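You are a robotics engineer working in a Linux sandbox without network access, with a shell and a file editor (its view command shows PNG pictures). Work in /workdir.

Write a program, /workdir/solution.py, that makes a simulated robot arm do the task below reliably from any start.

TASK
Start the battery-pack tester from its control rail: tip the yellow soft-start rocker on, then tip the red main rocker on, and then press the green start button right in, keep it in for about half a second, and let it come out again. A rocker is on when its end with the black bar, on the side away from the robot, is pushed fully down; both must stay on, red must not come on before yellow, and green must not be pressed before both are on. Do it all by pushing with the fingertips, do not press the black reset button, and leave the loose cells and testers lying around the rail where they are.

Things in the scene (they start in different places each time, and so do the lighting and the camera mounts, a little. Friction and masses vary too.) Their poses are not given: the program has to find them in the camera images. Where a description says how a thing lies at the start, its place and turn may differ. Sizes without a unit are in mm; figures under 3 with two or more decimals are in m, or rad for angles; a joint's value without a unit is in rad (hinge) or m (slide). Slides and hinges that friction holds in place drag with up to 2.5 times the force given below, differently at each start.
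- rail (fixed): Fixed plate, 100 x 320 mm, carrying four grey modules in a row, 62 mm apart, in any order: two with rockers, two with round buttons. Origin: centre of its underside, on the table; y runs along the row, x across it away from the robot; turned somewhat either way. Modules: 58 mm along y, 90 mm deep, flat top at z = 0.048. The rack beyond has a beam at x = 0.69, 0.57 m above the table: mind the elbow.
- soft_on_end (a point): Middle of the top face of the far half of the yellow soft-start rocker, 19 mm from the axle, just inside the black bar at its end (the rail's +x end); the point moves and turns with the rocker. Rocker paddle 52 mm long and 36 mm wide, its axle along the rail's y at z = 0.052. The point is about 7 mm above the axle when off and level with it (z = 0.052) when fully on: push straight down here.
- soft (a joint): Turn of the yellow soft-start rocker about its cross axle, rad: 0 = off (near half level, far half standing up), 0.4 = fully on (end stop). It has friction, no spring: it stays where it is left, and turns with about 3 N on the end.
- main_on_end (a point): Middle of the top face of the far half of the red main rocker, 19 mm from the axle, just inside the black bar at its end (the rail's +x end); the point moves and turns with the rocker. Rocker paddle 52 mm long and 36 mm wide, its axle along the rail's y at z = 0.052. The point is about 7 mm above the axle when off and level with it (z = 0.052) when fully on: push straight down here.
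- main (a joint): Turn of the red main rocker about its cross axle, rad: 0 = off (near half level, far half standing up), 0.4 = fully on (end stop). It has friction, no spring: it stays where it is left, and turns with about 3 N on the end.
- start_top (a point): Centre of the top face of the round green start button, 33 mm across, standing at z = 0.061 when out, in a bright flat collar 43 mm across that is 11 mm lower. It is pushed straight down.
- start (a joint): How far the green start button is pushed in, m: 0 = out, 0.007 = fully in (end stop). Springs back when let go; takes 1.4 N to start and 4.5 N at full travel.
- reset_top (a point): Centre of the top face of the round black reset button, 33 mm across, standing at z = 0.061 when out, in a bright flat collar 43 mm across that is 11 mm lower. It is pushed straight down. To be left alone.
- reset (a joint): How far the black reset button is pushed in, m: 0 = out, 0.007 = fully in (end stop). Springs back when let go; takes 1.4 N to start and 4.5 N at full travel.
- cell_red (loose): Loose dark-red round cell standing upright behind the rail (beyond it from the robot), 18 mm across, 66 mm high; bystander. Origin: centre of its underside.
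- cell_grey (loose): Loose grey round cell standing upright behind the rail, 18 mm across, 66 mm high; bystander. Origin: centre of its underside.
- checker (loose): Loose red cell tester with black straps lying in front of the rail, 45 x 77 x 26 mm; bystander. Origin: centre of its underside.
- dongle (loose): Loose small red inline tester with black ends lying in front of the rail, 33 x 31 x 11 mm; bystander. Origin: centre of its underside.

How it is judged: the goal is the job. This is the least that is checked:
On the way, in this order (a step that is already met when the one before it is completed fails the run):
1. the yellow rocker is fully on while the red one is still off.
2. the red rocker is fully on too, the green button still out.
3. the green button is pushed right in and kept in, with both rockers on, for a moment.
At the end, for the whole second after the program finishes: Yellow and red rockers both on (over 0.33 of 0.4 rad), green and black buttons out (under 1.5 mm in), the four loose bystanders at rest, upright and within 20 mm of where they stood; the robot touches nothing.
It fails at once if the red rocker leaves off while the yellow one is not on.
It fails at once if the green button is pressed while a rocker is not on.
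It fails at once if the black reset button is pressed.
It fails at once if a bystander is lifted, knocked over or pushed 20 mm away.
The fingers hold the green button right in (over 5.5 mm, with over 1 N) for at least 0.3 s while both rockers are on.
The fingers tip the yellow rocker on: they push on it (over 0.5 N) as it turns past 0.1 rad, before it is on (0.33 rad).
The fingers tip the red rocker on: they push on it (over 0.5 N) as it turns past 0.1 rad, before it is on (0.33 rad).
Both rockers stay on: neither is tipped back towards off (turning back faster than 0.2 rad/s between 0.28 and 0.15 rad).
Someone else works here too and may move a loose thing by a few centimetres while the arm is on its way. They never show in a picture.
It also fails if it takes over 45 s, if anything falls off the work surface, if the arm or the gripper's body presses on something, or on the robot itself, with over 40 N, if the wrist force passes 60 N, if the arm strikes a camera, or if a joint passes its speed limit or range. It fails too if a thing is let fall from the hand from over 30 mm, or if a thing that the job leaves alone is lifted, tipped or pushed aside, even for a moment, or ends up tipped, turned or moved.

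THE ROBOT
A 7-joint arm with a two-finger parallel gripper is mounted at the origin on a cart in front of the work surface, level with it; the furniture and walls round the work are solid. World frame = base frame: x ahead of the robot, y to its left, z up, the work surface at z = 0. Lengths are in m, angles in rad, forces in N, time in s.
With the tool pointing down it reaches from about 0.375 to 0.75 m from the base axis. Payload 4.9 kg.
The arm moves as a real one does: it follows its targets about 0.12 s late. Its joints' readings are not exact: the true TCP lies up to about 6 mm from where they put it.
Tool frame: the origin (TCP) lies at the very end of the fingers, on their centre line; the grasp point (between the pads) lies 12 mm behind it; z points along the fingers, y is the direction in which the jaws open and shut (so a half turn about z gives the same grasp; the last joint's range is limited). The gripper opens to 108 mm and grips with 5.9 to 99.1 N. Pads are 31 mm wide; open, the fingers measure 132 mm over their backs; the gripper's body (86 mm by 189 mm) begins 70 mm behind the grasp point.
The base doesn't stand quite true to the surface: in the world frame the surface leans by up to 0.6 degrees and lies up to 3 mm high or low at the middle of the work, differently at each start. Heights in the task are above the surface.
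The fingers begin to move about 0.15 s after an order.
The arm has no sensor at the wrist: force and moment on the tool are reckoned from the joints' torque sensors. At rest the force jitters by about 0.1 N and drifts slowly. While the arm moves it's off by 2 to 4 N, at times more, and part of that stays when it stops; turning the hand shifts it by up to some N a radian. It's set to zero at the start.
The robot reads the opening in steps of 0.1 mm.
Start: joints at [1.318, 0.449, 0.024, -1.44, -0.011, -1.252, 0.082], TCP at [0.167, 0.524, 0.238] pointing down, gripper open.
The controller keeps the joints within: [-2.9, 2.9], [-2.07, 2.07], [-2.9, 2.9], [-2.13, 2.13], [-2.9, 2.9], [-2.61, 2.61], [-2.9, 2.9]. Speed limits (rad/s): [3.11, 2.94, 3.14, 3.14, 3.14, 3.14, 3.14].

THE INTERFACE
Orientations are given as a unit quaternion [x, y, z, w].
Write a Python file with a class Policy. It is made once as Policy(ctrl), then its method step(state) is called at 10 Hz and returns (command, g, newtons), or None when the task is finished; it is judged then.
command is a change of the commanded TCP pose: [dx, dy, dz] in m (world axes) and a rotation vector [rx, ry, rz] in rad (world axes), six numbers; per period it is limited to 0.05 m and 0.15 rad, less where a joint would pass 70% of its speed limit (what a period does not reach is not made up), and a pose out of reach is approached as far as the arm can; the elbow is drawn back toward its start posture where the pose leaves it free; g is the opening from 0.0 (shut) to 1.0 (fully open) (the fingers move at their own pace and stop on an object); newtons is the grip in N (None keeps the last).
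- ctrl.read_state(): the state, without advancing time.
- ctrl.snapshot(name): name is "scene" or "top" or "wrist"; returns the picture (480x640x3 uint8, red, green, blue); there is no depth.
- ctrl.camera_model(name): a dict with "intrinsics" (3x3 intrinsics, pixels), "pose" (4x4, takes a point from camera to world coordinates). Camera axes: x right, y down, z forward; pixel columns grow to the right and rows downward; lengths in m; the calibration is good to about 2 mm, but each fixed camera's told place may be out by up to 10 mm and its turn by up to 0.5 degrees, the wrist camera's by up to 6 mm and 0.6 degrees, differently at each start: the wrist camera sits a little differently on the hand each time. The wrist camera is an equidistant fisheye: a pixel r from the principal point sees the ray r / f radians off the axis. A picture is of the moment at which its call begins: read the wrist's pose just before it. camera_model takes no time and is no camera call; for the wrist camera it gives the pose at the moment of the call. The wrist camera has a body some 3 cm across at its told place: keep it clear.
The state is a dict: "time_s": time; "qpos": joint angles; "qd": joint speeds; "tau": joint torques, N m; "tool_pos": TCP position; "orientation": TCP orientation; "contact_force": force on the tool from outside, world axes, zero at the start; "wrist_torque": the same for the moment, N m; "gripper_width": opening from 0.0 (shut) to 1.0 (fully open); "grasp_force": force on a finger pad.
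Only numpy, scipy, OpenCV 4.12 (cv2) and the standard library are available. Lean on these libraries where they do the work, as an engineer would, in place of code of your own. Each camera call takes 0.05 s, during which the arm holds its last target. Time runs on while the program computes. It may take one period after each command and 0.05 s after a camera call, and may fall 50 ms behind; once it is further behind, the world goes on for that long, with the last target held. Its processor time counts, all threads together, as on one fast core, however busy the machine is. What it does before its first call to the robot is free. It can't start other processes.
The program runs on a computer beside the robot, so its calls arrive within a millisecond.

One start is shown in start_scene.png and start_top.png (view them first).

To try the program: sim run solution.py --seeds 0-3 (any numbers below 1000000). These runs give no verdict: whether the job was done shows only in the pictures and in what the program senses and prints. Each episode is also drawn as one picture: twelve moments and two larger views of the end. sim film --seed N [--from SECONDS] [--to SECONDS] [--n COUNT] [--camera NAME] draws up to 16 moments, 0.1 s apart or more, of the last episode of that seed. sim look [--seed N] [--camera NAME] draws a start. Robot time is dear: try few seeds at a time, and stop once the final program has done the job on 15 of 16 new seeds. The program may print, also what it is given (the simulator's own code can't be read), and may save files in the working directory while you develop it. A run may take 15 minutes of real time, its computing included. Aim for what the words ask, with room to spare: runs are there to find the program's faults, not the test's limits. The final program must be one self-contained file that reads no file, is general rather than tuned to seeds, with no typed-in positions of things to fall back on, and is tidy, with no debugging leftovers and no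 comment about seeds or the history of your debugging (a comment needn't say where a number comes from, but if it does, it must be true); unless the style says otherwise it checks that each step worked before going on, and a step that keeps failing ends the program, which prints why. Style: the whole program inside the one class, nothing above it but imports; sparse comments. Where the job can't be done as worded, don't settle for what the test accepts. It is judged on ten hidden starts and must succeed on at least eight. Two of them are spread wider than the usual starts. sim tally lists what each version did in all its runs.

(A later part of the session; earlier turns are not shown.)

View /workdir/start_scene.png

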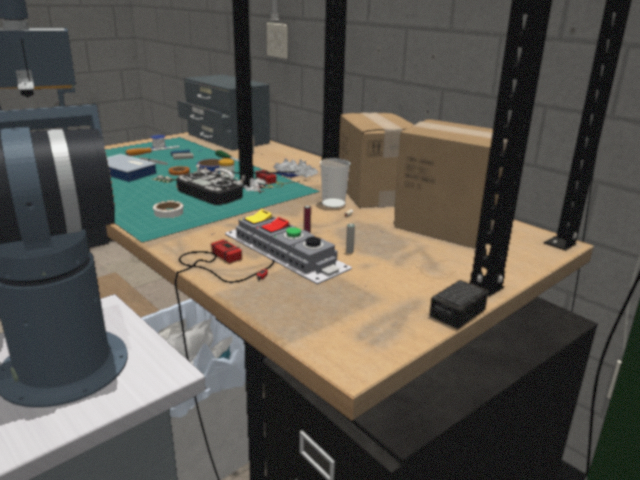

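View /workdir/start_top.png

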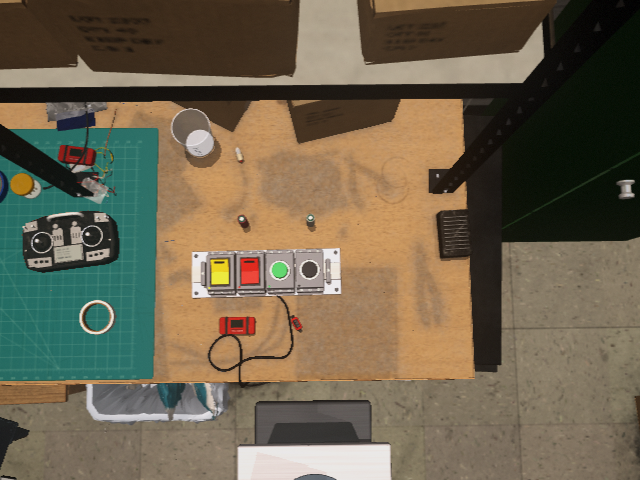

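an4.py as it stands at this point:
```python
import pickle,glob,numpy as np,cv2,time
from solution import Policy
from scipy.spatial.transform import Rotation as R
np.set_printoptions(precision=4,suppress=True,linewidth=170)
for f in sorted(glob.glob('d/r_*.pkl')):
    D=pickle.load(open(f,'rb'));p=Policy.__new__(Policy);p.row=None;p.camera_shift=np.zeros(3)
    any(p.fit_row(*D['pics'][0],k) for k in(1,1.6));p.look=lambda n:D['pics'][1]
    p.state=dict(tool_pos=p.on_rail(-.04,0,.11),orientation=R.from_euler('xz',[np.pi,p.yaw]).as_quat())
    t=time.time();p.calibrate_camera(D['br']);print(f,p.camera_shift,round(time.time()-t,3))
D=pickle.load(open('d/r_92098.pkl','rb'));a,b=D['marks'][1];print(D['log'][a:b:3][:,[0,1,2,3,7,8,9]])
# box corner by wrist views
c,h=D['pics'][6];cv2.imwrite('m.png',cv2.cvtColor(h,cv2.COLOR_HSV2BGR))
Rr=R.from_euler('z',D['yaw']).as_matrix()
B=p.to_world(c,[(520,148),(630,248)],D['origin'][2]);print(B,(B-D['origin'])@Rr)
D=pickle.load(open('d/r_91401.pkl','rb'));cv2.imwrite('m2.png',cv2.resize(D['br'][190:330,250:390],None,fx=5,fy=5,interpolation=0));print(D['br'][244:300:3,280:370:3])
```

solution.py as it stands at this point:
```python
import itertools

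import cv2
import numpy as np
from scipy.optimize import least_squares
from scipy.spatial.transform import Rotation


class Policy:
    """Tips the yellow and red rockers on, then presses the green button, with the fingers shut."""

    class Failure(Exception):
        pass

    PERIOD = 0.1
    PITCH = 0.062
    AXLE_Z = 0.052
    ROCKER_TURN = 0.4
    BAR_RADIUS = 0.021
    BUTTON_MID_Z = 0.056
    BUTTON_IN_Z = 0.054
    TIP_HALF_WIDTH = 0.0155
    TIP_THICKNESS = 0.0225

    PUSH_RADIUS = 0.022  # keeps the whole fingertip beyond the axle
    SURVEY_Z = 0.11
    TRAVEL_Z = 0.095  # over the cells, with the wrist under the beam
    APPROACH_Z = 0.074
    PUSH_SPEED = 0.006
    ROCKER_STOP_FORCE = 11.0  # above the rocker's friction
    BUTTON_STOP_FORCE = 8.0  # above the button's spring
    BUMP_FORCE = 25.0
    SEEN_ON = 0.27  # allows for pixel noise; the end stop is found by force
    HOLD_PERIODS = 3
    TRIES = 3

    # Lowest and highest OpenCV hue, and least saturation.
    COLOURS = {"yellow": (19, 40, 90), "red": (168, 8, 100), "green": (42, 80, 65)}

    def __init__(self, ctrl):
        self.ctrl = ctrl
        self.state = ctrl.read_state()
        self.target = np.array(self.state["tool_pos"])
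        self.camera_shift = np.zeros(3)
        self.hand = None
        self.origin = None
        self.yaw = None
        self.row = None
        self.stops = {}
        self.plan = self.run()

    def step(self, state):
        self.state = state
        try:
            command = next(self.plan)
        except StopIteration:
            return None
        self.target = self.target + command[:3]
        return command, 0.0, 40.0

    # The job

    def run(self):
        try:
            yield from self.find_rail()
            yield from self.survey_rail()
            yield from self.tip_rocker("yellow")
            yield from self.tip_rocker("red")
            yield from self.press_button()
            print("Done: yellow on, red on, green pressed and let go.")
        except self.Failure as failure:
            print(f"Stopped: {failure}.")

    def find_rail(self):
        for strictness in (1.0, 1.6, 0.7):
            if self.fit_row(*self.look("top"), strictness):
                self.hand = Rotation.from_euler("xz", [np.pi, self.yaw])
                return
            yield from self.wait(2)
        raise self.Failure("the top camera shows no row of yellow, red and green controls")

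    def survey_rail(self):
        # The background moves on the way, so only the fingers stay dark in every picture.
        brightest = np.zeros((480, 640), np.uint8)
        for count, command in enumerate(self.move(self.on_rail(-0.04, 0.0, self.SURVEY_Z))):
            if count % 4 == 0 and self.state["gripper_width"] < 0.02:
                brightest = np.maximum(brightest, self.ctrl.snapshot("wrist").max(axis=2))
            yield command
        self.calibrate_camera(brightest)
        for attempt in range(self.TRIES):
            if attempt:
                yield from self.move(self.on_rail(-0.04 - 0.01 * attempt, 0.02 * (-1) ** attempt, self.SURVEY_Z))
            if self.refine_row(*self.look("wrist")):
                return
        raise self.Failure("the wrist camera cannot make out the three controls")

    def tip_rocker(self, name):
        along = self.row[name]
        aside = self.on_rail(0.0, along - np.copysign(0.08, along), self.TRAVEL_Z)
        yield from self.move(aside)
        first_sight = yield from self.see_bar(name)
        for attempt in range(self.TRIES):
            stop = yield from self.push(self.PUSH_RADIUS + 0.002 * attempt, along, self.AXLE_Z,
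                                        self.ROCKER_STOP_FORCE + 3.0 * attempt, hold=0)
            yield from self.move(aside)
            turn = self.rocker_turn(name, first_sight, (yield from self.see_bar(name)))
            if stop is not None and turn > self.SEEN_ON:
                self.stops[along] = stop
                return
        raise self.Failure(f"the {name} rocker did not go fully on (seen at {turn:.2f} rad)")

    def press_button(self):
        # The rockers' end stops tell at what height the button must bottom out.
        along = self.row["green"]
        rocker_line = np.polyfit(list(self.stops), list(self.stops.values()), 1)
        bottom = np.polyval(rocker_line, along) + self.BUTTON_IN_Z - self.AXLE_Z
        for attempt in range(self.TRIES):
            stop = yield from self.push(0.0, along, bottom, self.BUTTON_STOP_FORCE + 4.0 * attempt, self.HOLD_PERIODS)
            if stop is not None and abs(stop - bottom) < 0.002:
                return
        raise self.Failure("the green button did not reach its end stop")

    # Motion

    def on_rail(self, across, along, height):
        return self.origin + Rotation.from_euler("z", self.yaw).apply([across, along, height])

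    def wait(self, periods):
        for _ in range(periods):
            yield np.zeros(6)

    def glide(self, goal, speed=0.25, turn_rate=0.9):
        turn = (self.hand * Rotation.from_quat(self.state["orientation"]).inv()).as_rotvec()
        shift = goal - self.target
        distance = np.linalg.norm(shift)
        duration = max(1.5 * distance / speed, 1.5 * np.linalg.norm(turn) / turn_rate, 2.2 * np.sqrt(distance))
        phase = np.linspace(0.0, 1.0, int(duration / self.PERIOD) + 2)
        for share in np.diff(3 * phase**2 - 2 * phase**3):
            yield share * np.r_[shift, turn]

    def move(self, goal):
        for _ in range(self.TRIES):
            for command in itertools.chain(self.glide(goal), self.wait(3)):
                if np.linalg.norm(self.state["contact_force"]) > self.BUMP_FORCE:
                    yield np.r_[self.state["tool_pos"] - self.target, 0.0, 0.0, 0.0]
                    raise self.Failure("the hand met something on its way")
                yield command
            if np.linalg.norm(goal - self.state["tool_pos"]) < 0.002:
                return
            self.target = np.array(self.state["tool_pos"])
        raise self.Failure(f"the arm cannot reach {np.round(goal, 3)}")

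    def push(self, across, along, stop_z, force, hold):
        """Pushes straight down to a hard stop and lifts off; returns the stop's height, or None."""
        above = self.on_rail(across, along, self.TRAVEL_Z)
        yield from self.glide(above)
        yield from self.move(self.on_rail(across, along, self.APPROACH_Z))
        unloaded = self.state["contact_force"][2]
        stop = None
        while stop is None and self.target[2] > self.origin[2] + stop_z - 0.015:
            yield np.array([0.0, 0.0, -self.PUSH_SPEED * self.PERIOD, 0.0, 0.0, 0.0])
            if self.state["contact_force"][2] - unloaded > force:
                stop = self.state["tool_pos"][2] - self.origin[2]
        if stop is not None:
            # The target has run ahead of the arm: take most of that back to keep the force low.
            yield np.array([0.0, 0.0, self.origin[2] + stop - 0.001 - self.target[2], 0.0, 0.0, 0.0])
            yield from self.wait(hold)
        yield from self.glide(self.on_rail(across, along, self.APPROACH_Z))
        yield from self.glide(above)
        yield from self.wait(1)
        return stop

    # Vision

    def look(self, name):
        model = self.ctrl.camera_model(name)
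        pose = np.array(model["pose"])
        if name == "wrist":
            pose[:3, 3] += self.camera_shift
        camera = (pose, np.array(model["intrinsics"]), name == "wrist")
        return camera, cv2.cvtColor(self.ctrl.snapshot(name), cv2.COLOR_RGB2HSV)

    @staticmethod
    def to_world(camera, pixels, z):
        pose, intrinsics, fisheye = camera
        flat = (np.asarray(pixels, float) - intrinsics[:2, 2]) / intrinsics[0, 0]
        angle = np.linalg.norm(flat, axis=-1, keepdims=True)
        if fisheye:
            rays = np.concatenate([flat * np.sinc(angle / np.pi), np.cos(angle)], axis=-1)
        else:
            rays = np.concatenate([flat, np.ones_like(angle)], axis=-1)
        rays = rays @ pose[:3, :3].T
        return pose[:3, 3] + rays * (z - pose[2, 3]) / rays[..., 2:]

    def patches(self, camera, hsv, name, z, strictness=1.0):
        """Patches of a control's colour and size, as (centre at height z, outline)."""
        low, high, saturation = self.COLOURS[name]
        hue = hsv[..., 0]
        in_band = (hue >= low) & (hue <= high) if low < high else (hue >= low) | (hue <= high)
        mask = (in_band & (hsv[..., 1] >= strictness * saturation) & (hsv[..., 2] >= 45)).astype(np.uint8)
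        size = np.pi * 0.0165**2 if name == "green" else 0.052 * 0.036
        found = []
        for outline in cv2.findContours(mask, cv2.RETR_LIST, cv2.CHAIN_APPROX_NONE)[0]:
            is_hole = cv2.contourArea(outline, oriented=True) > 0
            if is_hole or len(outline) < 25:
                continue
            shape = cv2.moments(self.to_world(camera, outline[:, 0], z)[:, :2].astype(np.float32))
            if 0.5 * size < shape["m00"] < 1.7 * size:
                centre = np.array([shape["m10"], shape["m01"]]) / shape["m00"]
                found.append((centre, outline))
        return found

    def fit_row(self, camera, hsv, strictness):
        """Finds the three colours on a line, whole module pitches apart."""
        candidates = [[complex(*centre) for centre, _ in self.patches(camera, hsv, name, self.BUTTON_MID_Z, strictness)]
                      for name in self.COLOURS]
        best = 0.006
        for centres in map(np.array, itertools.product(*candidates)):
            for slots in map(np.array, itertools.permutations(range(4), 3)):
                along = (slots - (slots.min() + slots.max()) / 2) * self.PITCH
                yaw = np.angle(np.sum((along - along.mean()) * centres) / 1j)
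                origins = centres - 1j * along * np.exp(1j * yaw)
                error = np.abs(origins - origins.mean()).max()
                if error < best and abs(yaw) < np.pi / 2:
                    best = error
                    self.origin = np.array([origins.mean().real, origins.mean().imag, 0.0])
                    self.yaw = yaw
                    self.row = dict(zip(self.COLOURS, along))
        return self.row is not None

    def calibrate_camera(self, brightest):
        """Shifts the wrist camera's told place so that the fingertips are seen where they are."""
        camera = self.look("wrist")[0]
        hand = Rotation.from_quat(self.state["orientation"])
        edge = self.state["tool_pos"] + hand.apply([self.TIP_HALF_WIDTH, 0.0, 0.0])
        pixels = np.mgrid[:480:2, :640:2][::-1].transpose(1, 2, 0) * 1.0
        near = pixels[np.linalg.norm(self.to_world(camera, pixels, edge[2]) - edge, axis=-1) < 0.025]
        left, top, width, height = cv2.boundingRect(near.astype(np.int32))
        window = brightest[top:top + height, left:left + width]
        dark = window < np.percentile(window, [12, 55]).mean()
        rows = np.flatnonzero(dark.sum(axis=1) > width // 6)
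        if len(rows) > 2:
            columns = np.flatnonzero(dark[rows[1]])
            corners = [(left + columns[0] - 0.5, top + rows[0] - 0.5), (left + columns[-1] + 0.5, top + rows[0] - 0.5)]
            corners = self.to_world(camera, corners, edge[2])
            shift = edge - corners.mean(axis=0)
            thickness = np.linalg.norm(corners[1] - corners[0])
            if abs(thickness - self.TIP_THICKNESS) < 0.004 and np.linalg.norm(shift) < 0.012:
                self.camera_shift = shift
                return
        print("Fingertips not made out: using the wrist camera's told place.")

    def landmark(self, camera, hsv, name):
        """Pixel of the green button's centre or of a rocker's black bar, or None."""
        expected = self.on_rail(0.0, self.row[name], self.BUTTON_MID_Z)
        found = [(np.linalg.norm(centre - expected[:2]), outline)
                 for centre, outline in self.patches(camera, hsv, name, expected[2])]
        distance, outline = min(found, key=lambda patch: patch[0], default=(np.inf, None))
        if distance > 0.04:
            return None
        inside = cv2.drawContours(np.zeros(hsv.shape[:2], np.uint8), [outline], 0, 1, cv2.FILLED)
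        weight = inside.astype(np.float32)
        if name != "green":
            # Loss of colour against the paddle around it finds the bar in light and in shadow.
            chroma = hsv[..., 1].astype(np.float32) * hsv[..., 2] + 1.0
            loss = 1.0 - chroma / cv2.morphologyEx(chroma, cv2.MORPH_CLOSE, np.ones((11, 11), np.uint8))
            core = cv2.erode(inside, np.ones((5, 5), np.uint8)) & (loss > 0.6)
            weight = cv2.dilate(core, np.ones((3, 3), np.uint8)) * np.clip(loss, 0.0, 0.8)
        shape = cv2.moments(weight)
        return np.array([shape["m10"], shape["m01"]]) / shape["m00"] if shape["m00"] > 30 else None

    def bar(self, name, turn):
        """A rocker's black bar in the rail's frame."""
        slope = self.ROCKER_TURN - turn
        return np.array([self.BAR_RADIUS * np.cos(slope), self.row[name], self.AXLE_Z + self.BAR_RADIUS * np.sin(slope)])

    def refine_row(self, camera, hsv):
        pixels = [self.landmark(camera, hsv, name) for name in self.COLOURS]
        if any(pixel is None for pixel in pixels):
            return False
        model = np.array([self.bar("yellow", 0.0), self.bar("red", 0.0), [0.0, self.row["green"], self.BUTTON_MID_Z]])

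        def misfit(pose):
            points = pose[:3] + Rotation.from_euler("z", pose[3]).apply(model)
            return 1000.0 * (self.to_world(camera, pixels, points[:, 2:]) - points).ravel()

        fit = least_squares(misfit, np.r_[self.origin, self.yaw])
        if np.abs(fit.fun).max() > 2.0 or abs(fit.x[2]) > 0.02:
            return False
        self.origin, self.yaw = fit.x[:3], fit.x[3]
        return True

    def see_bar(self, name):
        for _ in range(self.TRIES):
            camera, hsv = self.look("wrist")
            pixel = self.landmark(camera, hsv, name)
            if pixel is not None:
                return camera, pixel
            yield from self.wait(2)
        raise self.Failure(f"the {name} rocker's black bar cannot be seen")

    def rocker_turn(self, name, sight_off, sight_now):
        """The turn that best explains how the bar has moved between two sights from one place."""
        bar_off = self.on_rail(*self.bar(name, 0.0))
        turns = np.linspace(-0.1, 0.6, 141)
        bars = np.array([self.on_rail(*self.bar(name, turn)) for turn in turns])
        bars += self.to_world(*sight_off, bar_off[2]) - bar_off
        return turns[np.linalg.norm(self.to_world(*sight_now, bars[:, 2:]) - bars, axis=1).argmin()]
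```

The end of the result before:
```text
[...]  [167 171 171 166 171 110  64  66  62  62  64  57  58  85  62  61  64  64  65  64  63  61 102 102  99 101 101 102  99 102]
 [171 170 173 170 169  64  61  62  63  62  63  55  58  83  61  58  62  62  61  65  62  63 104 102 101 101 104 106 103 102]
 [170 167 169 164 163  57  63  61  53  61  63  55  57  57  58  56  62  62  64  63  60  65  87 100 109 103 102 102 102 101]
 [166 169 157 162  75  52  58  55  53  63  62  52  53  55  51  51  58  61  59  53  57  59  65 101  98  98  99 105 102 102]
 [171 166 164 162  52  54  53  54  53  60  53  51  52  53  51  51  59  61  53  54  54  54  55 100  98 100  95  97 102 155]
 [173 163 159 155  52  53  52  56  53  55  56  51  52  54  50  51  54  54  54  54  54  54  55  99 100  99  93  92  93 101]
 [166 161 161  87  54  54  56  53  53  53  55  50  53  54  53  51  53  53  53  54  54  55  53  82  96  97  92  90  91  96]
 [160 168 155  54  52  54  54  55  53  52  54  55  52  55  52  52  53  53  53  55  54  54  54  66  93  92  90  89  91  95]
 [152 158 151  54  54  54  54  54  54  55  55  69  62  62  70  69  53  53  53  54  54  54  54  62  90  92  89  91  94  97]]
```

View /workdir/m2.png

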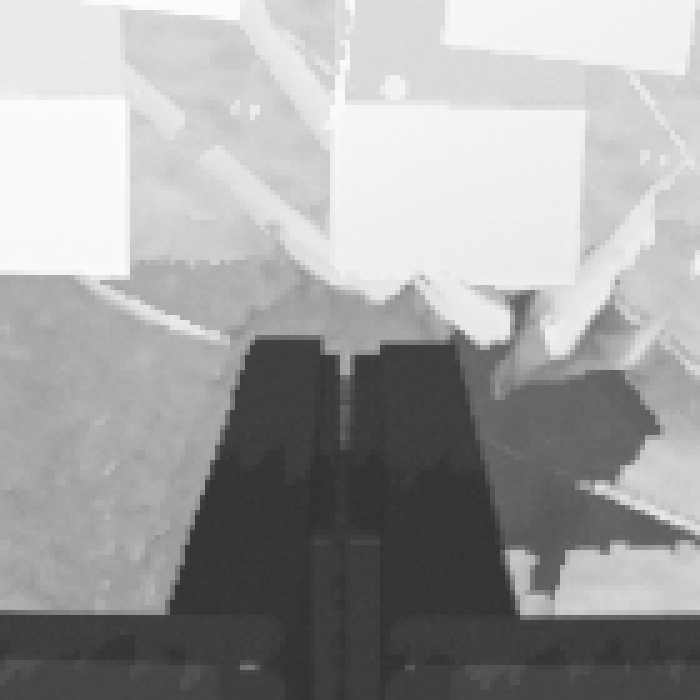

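```bash
cd /workdir; python3 - <<'E'
s=open('solution.py').read()
def sub(a,b):
    global s
    assert a in s,a
    s=s.replace(a,b)
i=s.index("        dark = window <");j=s.index('        print("Fingertips')
s=s[:i]+'''        for contrast in (1.4, 1.2, 1.8):
            dark = window < contrast * np.percentile(window, 12)
            rows = np.flatnonzero(dark.sum(axis=1) > width // 6)
            if len(rows) < 3:
                continue
            columns = left + np.flatnonzero(dark[rows[1]])
            row = top + rows[0] - 0.5
            corners = self.to_world(camera, [(columns[0] - 0.5, row), (columns[-1] + 0.5, row)], edge[2])
            shift = edge - corners.mean(axis=0)
            thickness = np.linalg.norm(corners[1] - corners[0])
            if abs(thickness - self.TIP_THICKNESS) < 0.0025 and np.linalg.norm(shift) < 0.012:
                self.camera_shift = shift
                return
'''+s[j:]
sub('''[np.pi, self.yaw])
''','''[np.pi, np.clip(self.yaw, -self.MAX_HAND_YAW, self.MAX_HAND_YAW)])
''')
sub('''    SURVEY_Z =''','''    MAX_HAND_YAW = 0.5  # keeps the gripper's body from swinging toward the rack
    SURVEY_Z =''')
sub("PUSH_RADIUS = 0.022","PUSH_RADIUS = 0.023")
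sub("aside = self.on_rail(0.0, along - np.copysign(0.08, along), self.TRAVEL_Z)","aside = self.on_rail(0.0, along, self.TRAVEL_Z) + self.hand.apply([0.0, np.copysign(0.08, along), 0.0])")
open('solution.py','w').write(s)
E
python3 an4.py | head -12;  cat solution.py dbg_tail.py > dbg.py; sim run dbg.py --seeds 219,209
```

```text
d/r_88055.pkl [ 0.0035 -0.0021  0.    ] 0.022
d/r_88643.pkl [0.004  0.0031 0.    ] 0.018
d/r_89220.pkl [ 0.0044 -0.0018  0.    ] 0.013
d/r_89418.pkl [0.0018 0.0026 0.    ] 0.018
d/r_90071.pkl [ 0.0045 -0.0006  0.    ] 0.013
d/r_90804.pkl [ 0.0023 -0.0006  0.    ] 0.018
d/r_90955.pkl [-0.0035  0.0019  0.    ] 0.014
d/r_91401.pkl [ 0.0021 -0.0007  0.    ] 0.018
d/r_92098.pkl [-0.      0.0004  0.    ] 0.014
d/r_92282.pkl [-0.0034 -0.0023  0.    ] 0.018
d/r_92469.pkl [ 0.0051 -0.0034  0.    ] 0.013
[[13.75    0.6232  0.0778  0.0976  0.2743  1.5296  1.1636]
seed 219: ran (29.55 s)
  peaks (forces smoothed over 0.04 s; joint_speed as a share of its limit): {'wrist_N': 17.18, 'joint_speed': 0.15}
  printed:
    top [0.6104 0.0973 0.    ] 0.7986856315375181 {'yellow': 0.093, 'red': -0.093, 'green': 0.031}
    wrist True [0.6144 0.0872 0.003 ] 0.7814 shift [0.0003 0.0007 0.    ]
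    push 0.050466325384880675 maxF 18.6
    turn yellow 0.405
    push 0.05012205457104308 maxF 17.3
    turn red 0.37
    push 0.05216117886340736 maxF 15.3
    Done: yellow on, red on, green pressed and let go.
    d/r_92098.pkl t 28.25
seed 209: ran (29.5 s)
  peaks (forces smoothed over 0.04 s; joint_speed as a share of its limit): {'wrist_N': 17.81, 'joint_speed': 0.17}
  printed:
    top [0.6082 0.0845 0.    ] -0.6368317635710898 {'yellow': 0.093, 'red': -0.093, 'green': -0.031}
    wrist True [0.6076 0.0912 0.0069] -0.6413 shift [ 0.0001 -0.0023  0.    ]
    push 0.048644273623696735 maxF 18.3
    turn yellow 0.415
    push 0.049230557502148276 maxF 14.9
    turn red 0.38
    push 0.05107049416962222 maxF 14.7
    Done: yellow on, red on, green pressed and let go.
    d/r_89877.pkl t 28.2
seed 209 drawn, picture: /workdir/pics/film_15_209.png
seed 219 drawn, picture: /workdir/pics/film_15_219.png
2 run
```

```bash
cd /workdir; sed -i 's/abs(stop - bottom) < 0.002:/abs(stop - bottom) < 0.0015:/' solution.py; cat solution.py; sim run solution.py --seeds 1000-1007
```

```text
import itertools

import cv2
import numpy as np
from scipy.optimize import least_squares
from scipy.spatial.transform import Rotation


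class Policy:
    """Tips the yellow and red rockers on, then presses the green button, with the fingers shut."""

    class Failure(Exception):
        pass

    PERIOD = 0.1
    PITCH = 0.062
    AXLE_Z = 0.052
    ROCKER_TURN = 0.4
    BAR_RADIUS = 0.021
    BUTTON_MID_Z = 0.056
    BUTTON_IN_Z = 0.054
    TIP_HALF_WIDTH = 0.0155
    TIP_THICKNESS = 0.0225

    PUSH_RADIUS = 0.023  # keeps the whole fingertip beyond the axle
    MAX_HAND_YAW = 0.5  # keeps the gripper's body from swinging toward the rack
    SURVEY_Z = 0.11
    TRAVEL_Z = 0.095  # over the cells, with the wrist under the beam
    APPROACH_Z = 0.074
    PUSH_SPEED = 0.006
    ROCKER_STOP_FORCE = 11.0  # above the rocker's friction
    BUTTON_STOP_FORCE = 8.0  # above the button's spring
    BUMP_FORCE = 25.0
    SEEN_ON = 0.27  # allows for pixel noise; the end stop is found by force
    HOLD_PERIODS = 3
    TRIES = 3

    # Lowest and highest OpenCV hue, and least saturation.
    COLOURS = {"yellow": (19, 40, 90), "red": (168, 8, 100), "green": (42, 80, 65)}

    def __init__(self, ctrl):
        self.ctrl = ctrl
        self.state = ctrl.read_state()
        self.target = np.array(self.state["tool_pos"])
        self.camera_shift = np.zeros(3)
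        self.hand = None
        self.origin = None
        self.yaw = None
        self.row = None
        self.stops = {}
        self.plan = self.run()

    def step(self, state):
        self.state = state
        try:
            command = next(self.plan)
        except StopIteration:
            return None
        self.target = self.target + command[:3]
        return command, 0.0, 40.0

    # The job

    def run(self):
        try:
            yield from self.find_rail()
            yield from self.survey_rail()
            yield from self.tip_rocker("yellow")
            yield from self.tip_rocker("red")
            yield from self.press_button()
            print("Done: yellow on, red on, green pressed and let go.")
        except self.Failure as failure:
            print(f"Stopped: {failure}.")

    def find_rail(self):
        for strictness in (1.0, 1.6, 0.7):
            if self.fit_row(*self.look("top"), strictness):
                self.hand = Rotation.from_euler("xz", [np.pi, np.clip(self.yaw, -self.MAX_HAND_YAW, self.MAX_HAND_YAW)])
                return
            yield from self.wait(2)
        raise self.Failure("the top camera shows no row of yellow, red and green controls")

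    def survey_rail(self):
        # The background moves on the way, so only the fingers stay dark in every picture.
        brightest = np.zeros((480, 640), np.uint8)
        for count, command in enumerate(self.move(self.on_rail(-0.04, 0.0, self.SURVEY_Z))):
            if count % 4 == 0 and self.state["gripper_width"] < 0.02:
                brightest = np.maximum(brightest, self.ctrl.snapshot("wrist").max(axis=2))
            yield command
        self.calibrate_camera(brightest)
        for attempt in range(self.TRIES):
            if attempt:
                yield from self.move(self.on_rail(-0.04 - 0.01 * attempt, 0.02 * (-1) ** attempt, self.SURVEY_Z))
            if self.refine_row(*self.look("wrist")):
                return
        raise self.Failure("the wrist camera cannot make out the three controls")

    def tip_rocker(self, name):
        along = self.row[name]
        aside = self.on_rail(0.0, along, self.TRAVEL_Z) + self.hand.apply([0.0, np.copysign(0.08, along), 0.0])
        yield from self.move(aside)
        first_sight = yield from self.see_bar(name)
        for attempt in range(self.TRIES):
            stop = yield from self.push(self.PUSH_RADIUS + 0.002 * attempt, along, self.AXLE_Z,
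                                        self.ROCKER_STOP_FORCE + 3.0 * attempt, hold=0)
            yield from self.move(aside)
            turn = self.rocker_turn(name, first_sight, (yield from self.see_bar(name)))
            if stop is not None and turn > self.SEEN_ON:
                self.stops[along] = stop
                return
        raise self.Failure(f"the {name} rocker did not go fully on (seen at {turn:.2f} rad)")

    def press_button(self):
        # The rockers' end stops tell at what height the button must bottom out.
        along = self.row["green"]
        rocker_line = np.polyfit(list(self.stops), list(self.stops.values()), 1)
        bottom = np.polyval(rocker_line, along) + self.BUTTON_IN_Z - self.AXLE_Z
        for attempt in range(self.TRIES):
            stop = yield from self.push(0.0, along, bottom, self.BUTTON_STOP_FORCE + 4.0 * attempt, self.HOLD_PERIODS)
            if stop is not None and abs(stop - bottom) < 0.0015:
                return
        raise self.Failure("the green button did not reach its end stop")

    # Motion

    def on_rail(self, across, along, height):
        return self.origin + Rotation.from_euler("z", self.yaw).apply([across, along, height])

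    def wait(self, periods):
        for _ in range(periods):
            yield np.zeros(6)

    def glide(self, goal, speed=0.25, turn_rate=0.9):
        turn = (self.hand * Rotation.from_quat(self.state["orientation"]).inv()).as_rotvec()
        shift = goal - self.target
        distance = np.linalg.norm(shift)
        duration = max(1.5 * distance / speed, 1.5 * np.linalg.norm(turn) / turn_rate, 2.2 * np.sqrt(distance))
        phase = np.linspace(0.0, 1.0, int(duration / self.PERIOD) + 2)
        for share in np.diff(3 * phase**2 - 2 * phase**3):
            yield share * np.r_[shift, turn]

    def move(self, goal):
        for _ in range(self.TRIES):
            for command in itertools.chain(self.glide(goal), self.wait(3)):
                if np.linalg.norm(self.state["contact_force"]) > self.BUMP_FORCE:
                    yield np.r_[self.state["tool_pos"] - self.target, 0.0, 0.0, 0.0]
                    raise self.Failure("the hand met something on its way")
                yield command
            if np.linalg.norm(goal - self.state["tool_pos"]) < 0.002:
                return
            self.target = np.array(self.state["tool_pos"])
        raise self.Failure(f"the arm cannot reach {np.round(goal, 3)}")

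    def push(self, across, along, stop_z, force, hold):
        """Pushes straight down to a hard stop and lifts off; returns the stop's height, or None."""
        above = self.on_rail(across, along, self.TRAVEL_Z)
        yield from self.glide(above)
        yield from self.move(self.on_rail(across, along, self.APPROACH_Z))
        unloaded = self.state["contact_force"][2]
        stop = None
        while stop is None and self.target[2] > self.origin[2] + stop_z - 0.015:
            yield np.array([0.0, 0.0, -self.PUSH_SPEED * self.PERIOD, 0.0, 0.0, 0.0])
            if self.state["contact_force"][2] - unloaded > force:
                stop = self.state["tool_pos"][2] - self.origin[2]
        if stop is not None:
            # The target has run ahead of the arm: take most of that back to keep the force low.
            yield np.array([0.0, 0.0, self.origin[2] + stop - 0.001 - self.target[2], 0.0, 0.0, 0.0])
            yield from self.wait(hold)
        yield from self.glide(self.on_rail(across, along, self.APPROACH_Z))
        yield from self.glide(above)
        yield from self.wait(1)
        return stop

    # Vision

    def look(self, name):
        model = self.ctrl.camera_model(name)
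        pose = np.array(model["pose"])
        if name == "wrist":
            pose[:3, 3] += self.camera_shift
        camera = (pose, np.array(model["intrinsics"]), name == "wrist")
        return camera, cv2.cvtColor(self.ctrl.snapshot(name), cv2.COLOR_RGB2HSV)

    @staticmethod
    def to_world(camera, pixels, z):
        pose, intrinsics, fisheye = camera
        flat = (np.asarray(pixels, float) - intrinsics[:2, 2]) / intrinsics[0, 0]
        angle = np.linalg.norm(flat, axis=-1, keepdims=True)
        if fisheye:
            rays = np.concatenate([flat * np.sinc(angle / np.pi), np.cos(angle)], axis=-1)
        else:
            rays = np.concatenate([flat, np.ones_like(angle)], axis=-1)
        rays = rays @ pose[:3, :3].T
        return pose[:3, 3] + rays * (z - pose[2, 3]) / rays[..., 2:]

    def patches(self, camera, hsv, name, z, strictness=1.0):
        """Patches of a control's colour and size, as (centre at height z, outline)."""
        low, high, saturation = self.COLOURS[name]
        hue = hsv[..., 0]
        in_band = (hue >= low) & (hue <= high) if low < high else (hue >= low) | (hue <= high)
        mask = (in_band & (hsv[..., 1] >= strictness * saturation) & (hsv[..., 2] >= 45)).astype(np.uint8)
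        size = np.pi * 0.0165**2 if name == "green" else 0.052 * 0.036
        found = []
        for outline in cv2.findContours(mask, cv2.RETR_LIST, cv2.CHAIN_APPROX_NONE)[0]:
            is_hole = cv2.contourArea(outline, oriented=True) > 0
            if is_hole or len(outline) < 25:
                continue
            shape = cv2.moments(self.to_world(camera, outline[:, 0], z)[:, :2].astype(np.float32))
            if 0.5 * size < shape["m00"] < 1.7 * size:
                centre = np.array([shape["m10"], shape["m01"]]) / shape["m00"]
                found.append((centre, outline))
        return found

    def fit_row(self, camera, hsv, strictness):
        """Finds the three colours on a line, whole module pitches apart."""
        candidates = [[complex(*centre) for centre, _ in self.patches(camera, hsv, name, self.BUTTON_MID_Z, strictness)]
                      for name in self.COLOURS]
        best = 0.006
        for centres in map(np.array, itertools.product(*candidates)):
            for slots in map(np.array, itertools.permutations(range(4), 3)):
                along = (slots - (slots.min() + slots.max()) / 2) * self.PITCH
                yaw = np.angle(np.sum((along - along.mean()) * centres) / 1j)
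                origins = centres - 1j * along * np.exp(1j * yaw)
                error = np.abs(origins - origins.mean()).max()
                if error < best and abs(yaw) < np.pi / 2:
                    best = error
                    self.origin = np.array([origins.mean().real, origins.mean().imag, 0.0])
                    self.yaw = yaw
                    self.row = dict(zip(self.COLOURS, along))
        return self.row is not None

    def calibrate_camera(self, brightest):
        """Shifts the wrist camera's told place so that the fingertips are seen where they are."""
        camera = self.look("wrist")[0]
        hand = Rotation.from_quat(self.state["orientation"])
        edge = self.state["tool_pos"] + hand.apply([self.TIP_HALF_WIDTH, 0.0, 0.0])
        pixels = np.mgrid[:480:2, :640:2][::-1].transpose(1, 2, 0) * 1.0
        near = pixels[np.linalg.norm(self.to_world(camera, pixels, edge[2]) - edge, axis=-1) < 0.025]
        left, top, width, height = cv2.boundingRect(near.astype(np.int32))
        window = brightest[top:top + height, left:left + width]
        for contrast in (1.4, 1.2, 1.8):
            dark = window < contrast * np.percentile(window, 12)
            rows = np.flatnonzero(dark.sum(axis=1) > width // 6)
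            if len(rows) < 3:
                continue
            columns = left + np.flatnonzero(dark[rows[1]])
            row = top + rows[0] - 0.5
            corners = self.to_world(camera, [(columns[0] - 0.5, row), (columns[-1] + 0.5, row)], edge[2])
            shift = edge - corners.mean(axis=0)
            thickness = np.linalg.norm(corners[1] - corners[0])
            if abs(thickness - self.TIP_THICKNESS) < 0.0025 and np.linalg.norm(shift) < 0.012:
                self.camera_shift = shift
                return
        print("Fingertips not made out: using the wrist camera's told place.")

    def landmark(self, camera, hsv, name):
        """Pixel of the green button's centre or of a rocker's black bar, or None."""
        expected = self.on_rail(0.0, self.row[name], self.BUTTON_MID_Z)
        found = [(np.linalg.norm(centre - expected[:2]), outline)
                 for centre, outline in self.patches(camera, hsv, name, expected[2])]
        distance, outline = min(found, key=lambda patch: patch[0], default=(np.inf, None))
        if distance > 0.04:
            return None
        inside = cv2.drawContours(np.zeros(hsv.shape[:2], np.uint8), [outline], 0, 1, cv2.FILLED)
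        weight = inside.astype(np.float32)
        if name != "green":
            # Loss of colour against the paddle around it finds the bar in light and in shadow.
            chroma = hsv[..., 1].astype(np.float32) * hsv[..., 2] + 1.0
            loss = 1.0 - chroma / cv2.morphologyEx(chroma, cv2.MORPH_CLOSE, np.ones((11, 11), np.uint8))
            core = cv2.erode(inside, np.ones((5, 5), np.uint8)) & (loss > 0.6)
            weight = cv2.dilate(core, np.ones((3, 3), np.uint8)) * np.clip(loss, 0.0, 0.8)
        shape = cv2.moments(weight)
        return np.array([shape["m10"], shape["m01"]]) / shape["m00"] if shape["m00"] > 30 else None

    def bar(self, name, turn):
        """A rocker's black bar in the rail's frame."""
        slope = self.ROCKER_TURN - turn
        return np.array([self.BAR_RADIUS * np.cos(slope), self.row[name], self.AXLE_Z + self.BAR_RADIUS * np.sin(slope)])

    def refine_row(self, camera, hsv):
        pixels = [self.landmark(camera, hsv, name) for name in self.COLOURS]
        if any(pixel is None for pixel in pixels):
            return False
        model = np.array([self.bar("yellow", 0.0), self.bar("red", 0.0), [0.0, self.row["green"], self.BUTTON_MID_Z]])

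        def misfit(pose):
            points = pose[:3] + Rotation.from_euler("z", pose[3]).apply(model)
            return 1000.0 * (self.to_world(camera, pixels, points[:, 2:]) - points).ravel()

        fit = least_squares(misfit, np.r_[self.origin, self.yaw])
        if np.abs(fit.fun).max() > 2.0 or abs(fit.x[2]) > 0.02:
            return False
        self.origin, self.yaw = fit.x[:3], fit.x[3]
        return True

    def see_bar(self, name):
        for _ in range(self.TRIES):
            camera, hsv = self.look("wrist")
            pixel = self.landmark(camera, hsv, name)
            if pixel is not None:
                return camera, pixel
            yield from self.wait(2)
        raise self.Failure(f"the {name} rocker's black bar cannot be seen")

    def rocker_turn(self, name, sight_off, sight_now):
        """The turn that best explains how the bar has moved between two sights from one place."""
        bar_off = self.on_rail(*self.bar(name, 0.0))
        turns = np.linspace(-0.1, 0.6, 141)
        bars = np.array([self.on_rail(*self.bar(name, turn)) for turn in turns])
        bars += self.to_world(*sight_off, bar_off[2]) - bar_off
        return turns[np.linalg.norm(self.to_world(*sight_now, bars[:, 2:]) - bars, axis=1).argmin()]
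seed 1000: ran (30.25 s)
  peaks (forces smoothed over 0.04 s; joint_speed as a share of its limit): {'wrist_N': 19.4, 'joint_speed': 0.18}
  printed:
    Done: yellow on, red on, green pressed and let go.
seed 1001: ran (28.0 s)
  peaks (forces smoothed over 0.04 s; joint_speed as a share of its limit): {'wrist_N': 22.78, 'joint_speed': 0.18}
  printed:
    Done: yellow on, red on, green pressed and let go.
seed 1002: ran (31.45 s)
  peaks (forces smoothed over 0.04 s; joint_speed as a share of its limit): {'wrist_N': 17.47, 'joint_speed': 0.15}
  printed:
    Done: yellow on, red on, green pressed and let go.
seed 1003: ran (28.1 s)
  peaks (forces smoothed over 0.04 s; joint_speed as a share of its limit): {'wrist_N': 27.61, 'joint_speed': 0.17}
  printed:
    Done: yellow on, red on, green pressed and let go.
seed 1004: ran (30.65 s)
  peaks (forces smoothed over 0.04 s; joint_speed as a share of its limit): {'wrist_N': 20.67, 'joint_speed': 0.17}
  printed:
    Done: yellow on, red on, green pressed and let go.
seed 1005: ran (29.5 s)
  peaks (forces smoothed over 0.04 s; joint_speed as a share of its limit): {'wrist_N': 23.4, 'joint_speed': 0.15}
  printed:
    Done: yellow on, red on, green pressed and let go.
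seed 1006: ran (26.2 s)
  peaks (forces smoothed over 0.04 s; joint_speed as a share of its limit): {'wrist_N': 19.64, 'joint_speed': 0.15}
  printed:
    Done: yellow on, red on, green pressed and let go.
seed 1007: ran (27.25 s)
  peaks (forces smoothed over 0.04 s; joint_speed as a share of its limit): {'wrist_N': 22.78, 'joint_speed': 0.14}
  printed:
    Done: yellow on, red on, green pressed and let go.
seed 1000 drawn, picture: /workdir/pics/film_23_1000.png
seed 1001 drawn, picture: /workdir/pics/film_23_1001.png
seed 1002 drawn, picture: /workdir/pics/film_23_1002.png
seed 1003 drawn, picture: /workdir/pics/film_23_1003.png
seed 1004 drawn, picture: /workdir/pics/film_23_1004.png
seed 1005 drawn, picture: /workdir/pics/film_23_1005.png
seed 1006 drawn, picture: /workdir/pics/film_23_1006.png
seed 1007 drawn, picture: /workdir/pics/film_23_1007.png
8 run
```

```bash
cd /workdir; sim run solution.py --seeds 1008-1015 | grep -v drawn; python3 - <<'E'
import cv2,glob,numpy as np
for k,ss in enumerate([range(1000,1008),range(1008,1016)]):
    T=[]
    for s in ss:
        im=cv2.imread(glob.glob(f'pics/film_*_{s}.png')[0])
        w=cv2.resize(im[760:960,110:490],(950,500),interpolation=cv2.INTER_CUBIC)[:, :]
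        w=cv2.resize(w,(608,320))
        a=cv2.resize(im[85:165,80:220],(280,160));b=cv2.resize(im[535:615,980:1120],(280,160))
        t=np.hstack([w,np.vstack([a,b])]);cv2.putText(t,str(s),(5,25),0,.8,(255,255,255),2);T.append(t)
    cv2.imwrite(f'e{k}.png',np.vstack([np.hstack(T[i:i+2]) for i in range(0,8,2)]))
E
sim tally
```

View /workdir/e0.png

View /workdir/e1.png

```text
seed 1008: ran (30.6 s)
  peaks (forces smoothed over 0.04 s; joint_speed as a share of its limit): {'wrist_N': 14.24, 'joint_speed': 0.15}
  printed:
    Done: yellow on, red on, green pressed and let go.
seed 1009: ran (27.6 s)
  peaks (forces smoothed over 0.04 s; joint_speed as a share of its limit): {'wrist_N': 19.03, 'joint_speed': 0.15}
  printed:
    Done: yellow on, red on, green pressed and let go.
seed 1010: ran (25.6 s)
  peaks (forces smoothed over 0.04 s; joint_speed as a share of its limit): {'wrist_N': 19.62, 'joint_speed': 0.16}
  printed:
    Done: yellow on, red on, green pressed and let go.
seed 1011: ran (29.05 s)
  peaks (forces smoothed over 0.04 s; joint_speed as a share of its limit): {'wrist_N': 21.53, 'joint_speed': 0.16}
  printed:
    Done: yellow on, red on, green pressed and let go.
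seed 1012: ran (27.7 s)
  peaks (forces smoothed over 0.04 s; joint_speed as a share of its limit): {'wrist_N': 19.69, 'joint_speed': 0.14}
  printed:
    Done: yellow on, red on, green pressed and let go.
seed 1013: ran (29.15 s)
  peaks (forces smoothed over 0.04 s; joint_speed as a share of its limit): {'wrist_N': 16.78, 'joint_speed': 0.16}
  printed:
    Done: yellow on, red on, green pressed and let go.
seed 1014: ran (29.8 s)
  peaks (forces smoothed over 0.04 s; joint_speed as a share of its limit): {'wrist_N': 20.25, 'joint_speed': 0.17}
  printed:
    Done: yellow on, red on, green pressed and let go.
seed 1015: ran (28.65 s)
  peaks (forces smoothed over 0.04 s; joint_speed as a share of its limit): {'wrist_N': 20.41, 'joint_speed': 0.15}
  printed:
    Done: yellow on, red on, green pressed and let go.
8 run
version 1, probe.py: 1 runs, on seeds 1; peak wrist force 0 N, highest fall 0 mm, largest shift of a thing to be left alone 0 mm
version 2, probe.py: 1 runs, on seeds 1; peak wrist force 2 N, highest fall 0 mm, largest shift of a thing to be left alone 0 mm
version 3, dbg.py: 1 runs, on seeds 1; peak wrist force 29 N, highest fall 0 mm, largest shift of a thing to be left alone 0 mm
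version 4, dbg.py: 2 runs, on seeds 2,6; peak wrist force 19 N, highest fall 0 mm, largest shift of a thing to be left alone 0 mm
version 5, dbg.py: 4 runs, on seeds 100-103; peak wrist force 24 N, highest fall 0 mm, largest shift of a thing to be left alone 0 mm
version 6, dbg.py: 4 runs, on seeds 216,219,254,257; peak wrist force 22 N, highest fall 0 mm, largest shift of a thing to be left alone 0 mm
version 7, dbg.py: 2 runs, on seeds 209,219; peak wrist force 18 N, highest fall 0 mm, largest shift of a thing to be left alone 0 mm
version 8, solution.py as it stands: 16 runs, on seeds 1000-1015; peak wrist force 28 N, highest fall 0 mm, largest shift of a thing to be left alone 0 mm
```

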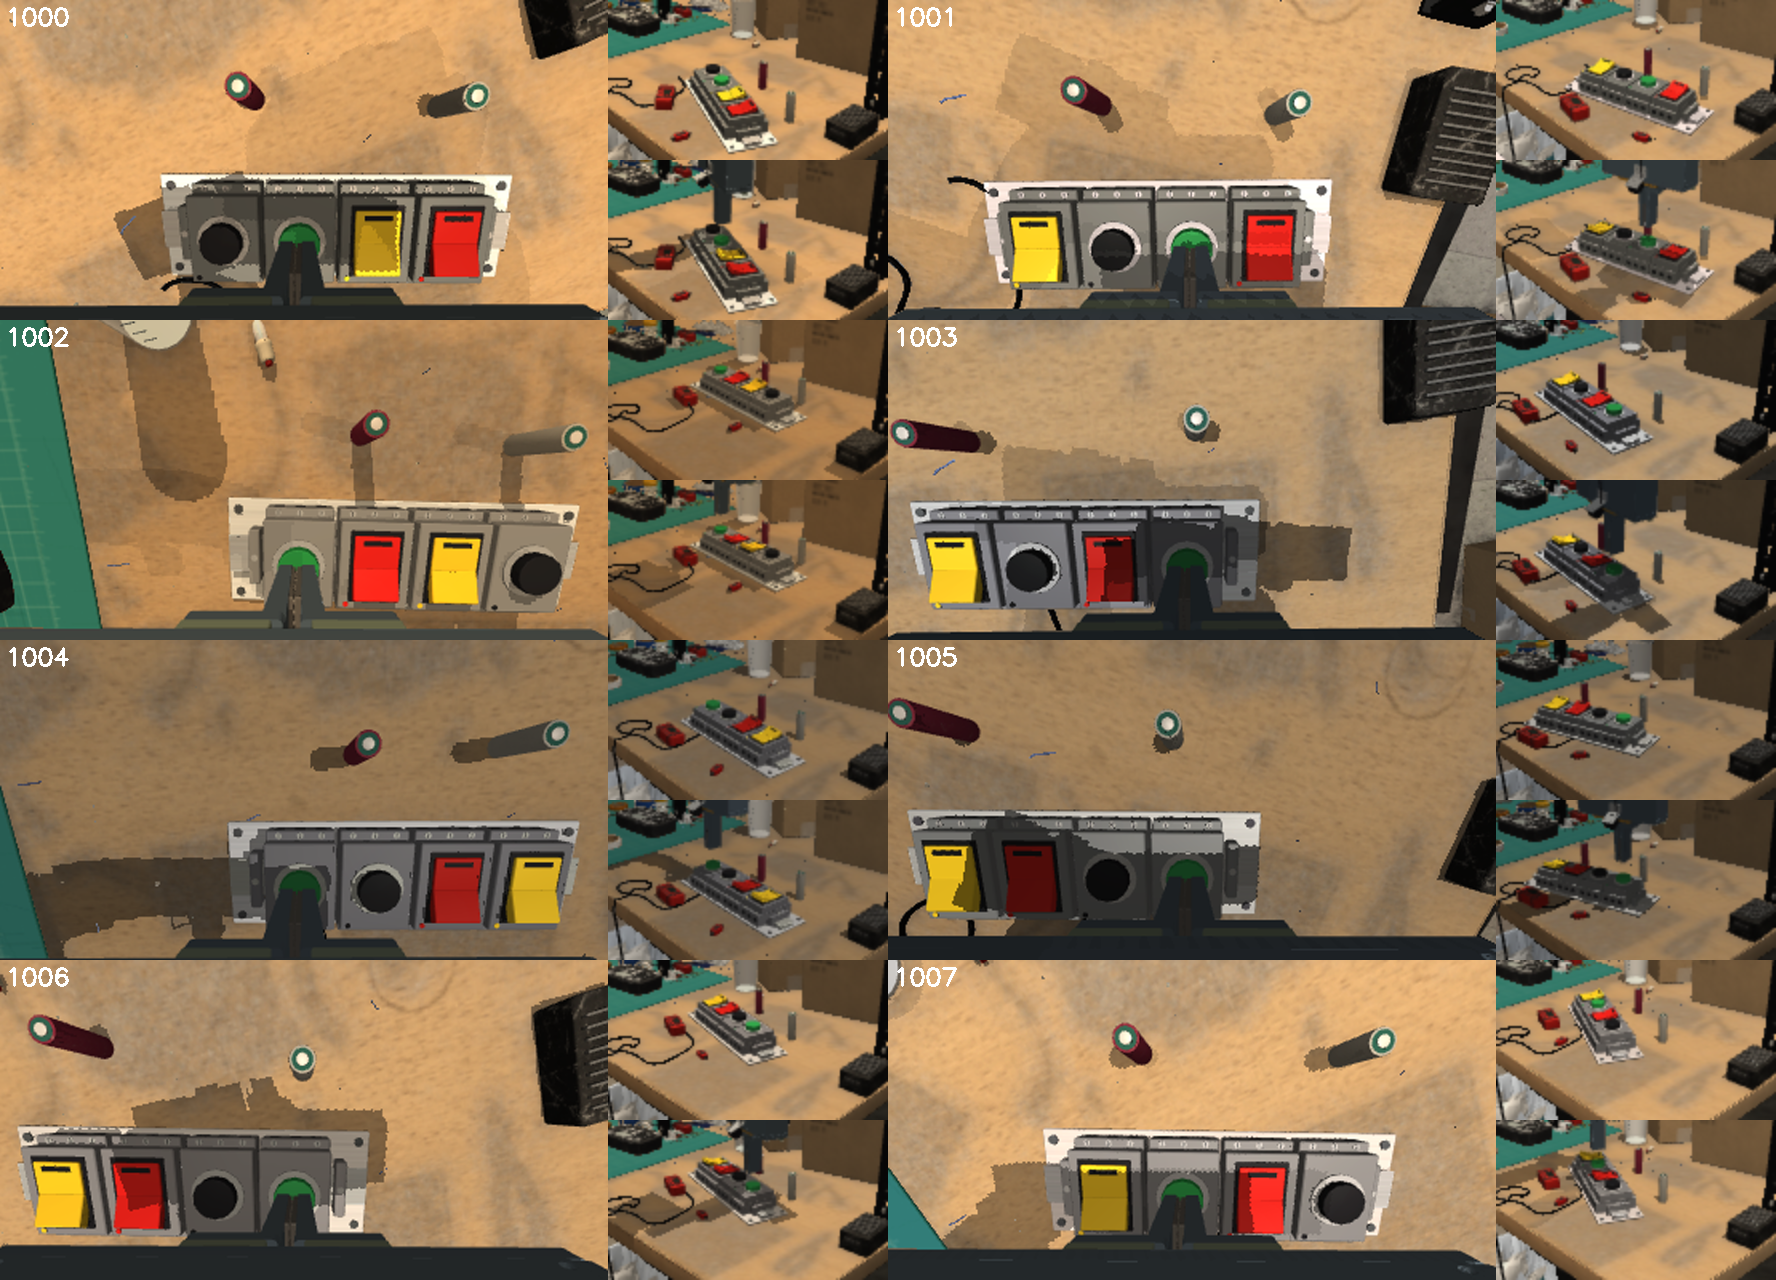

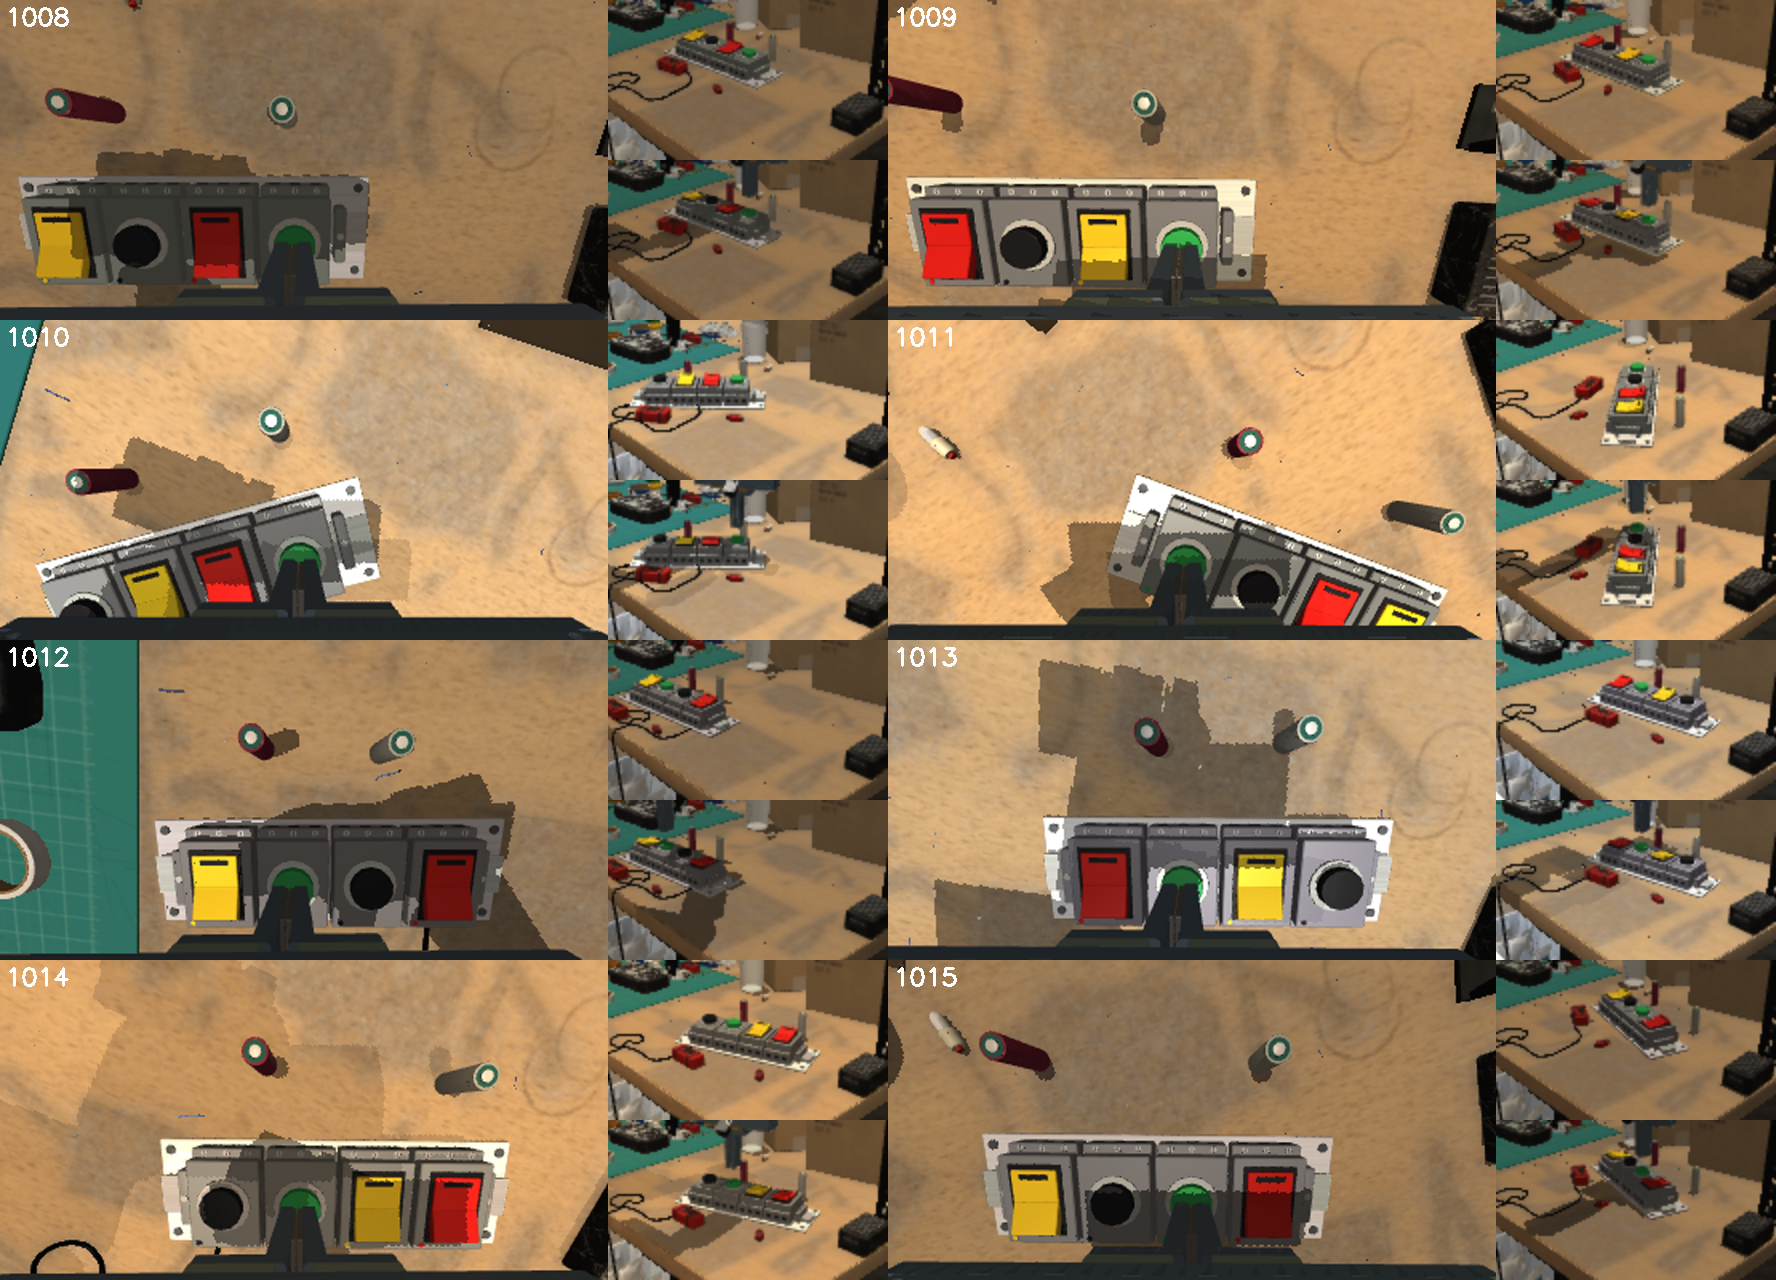

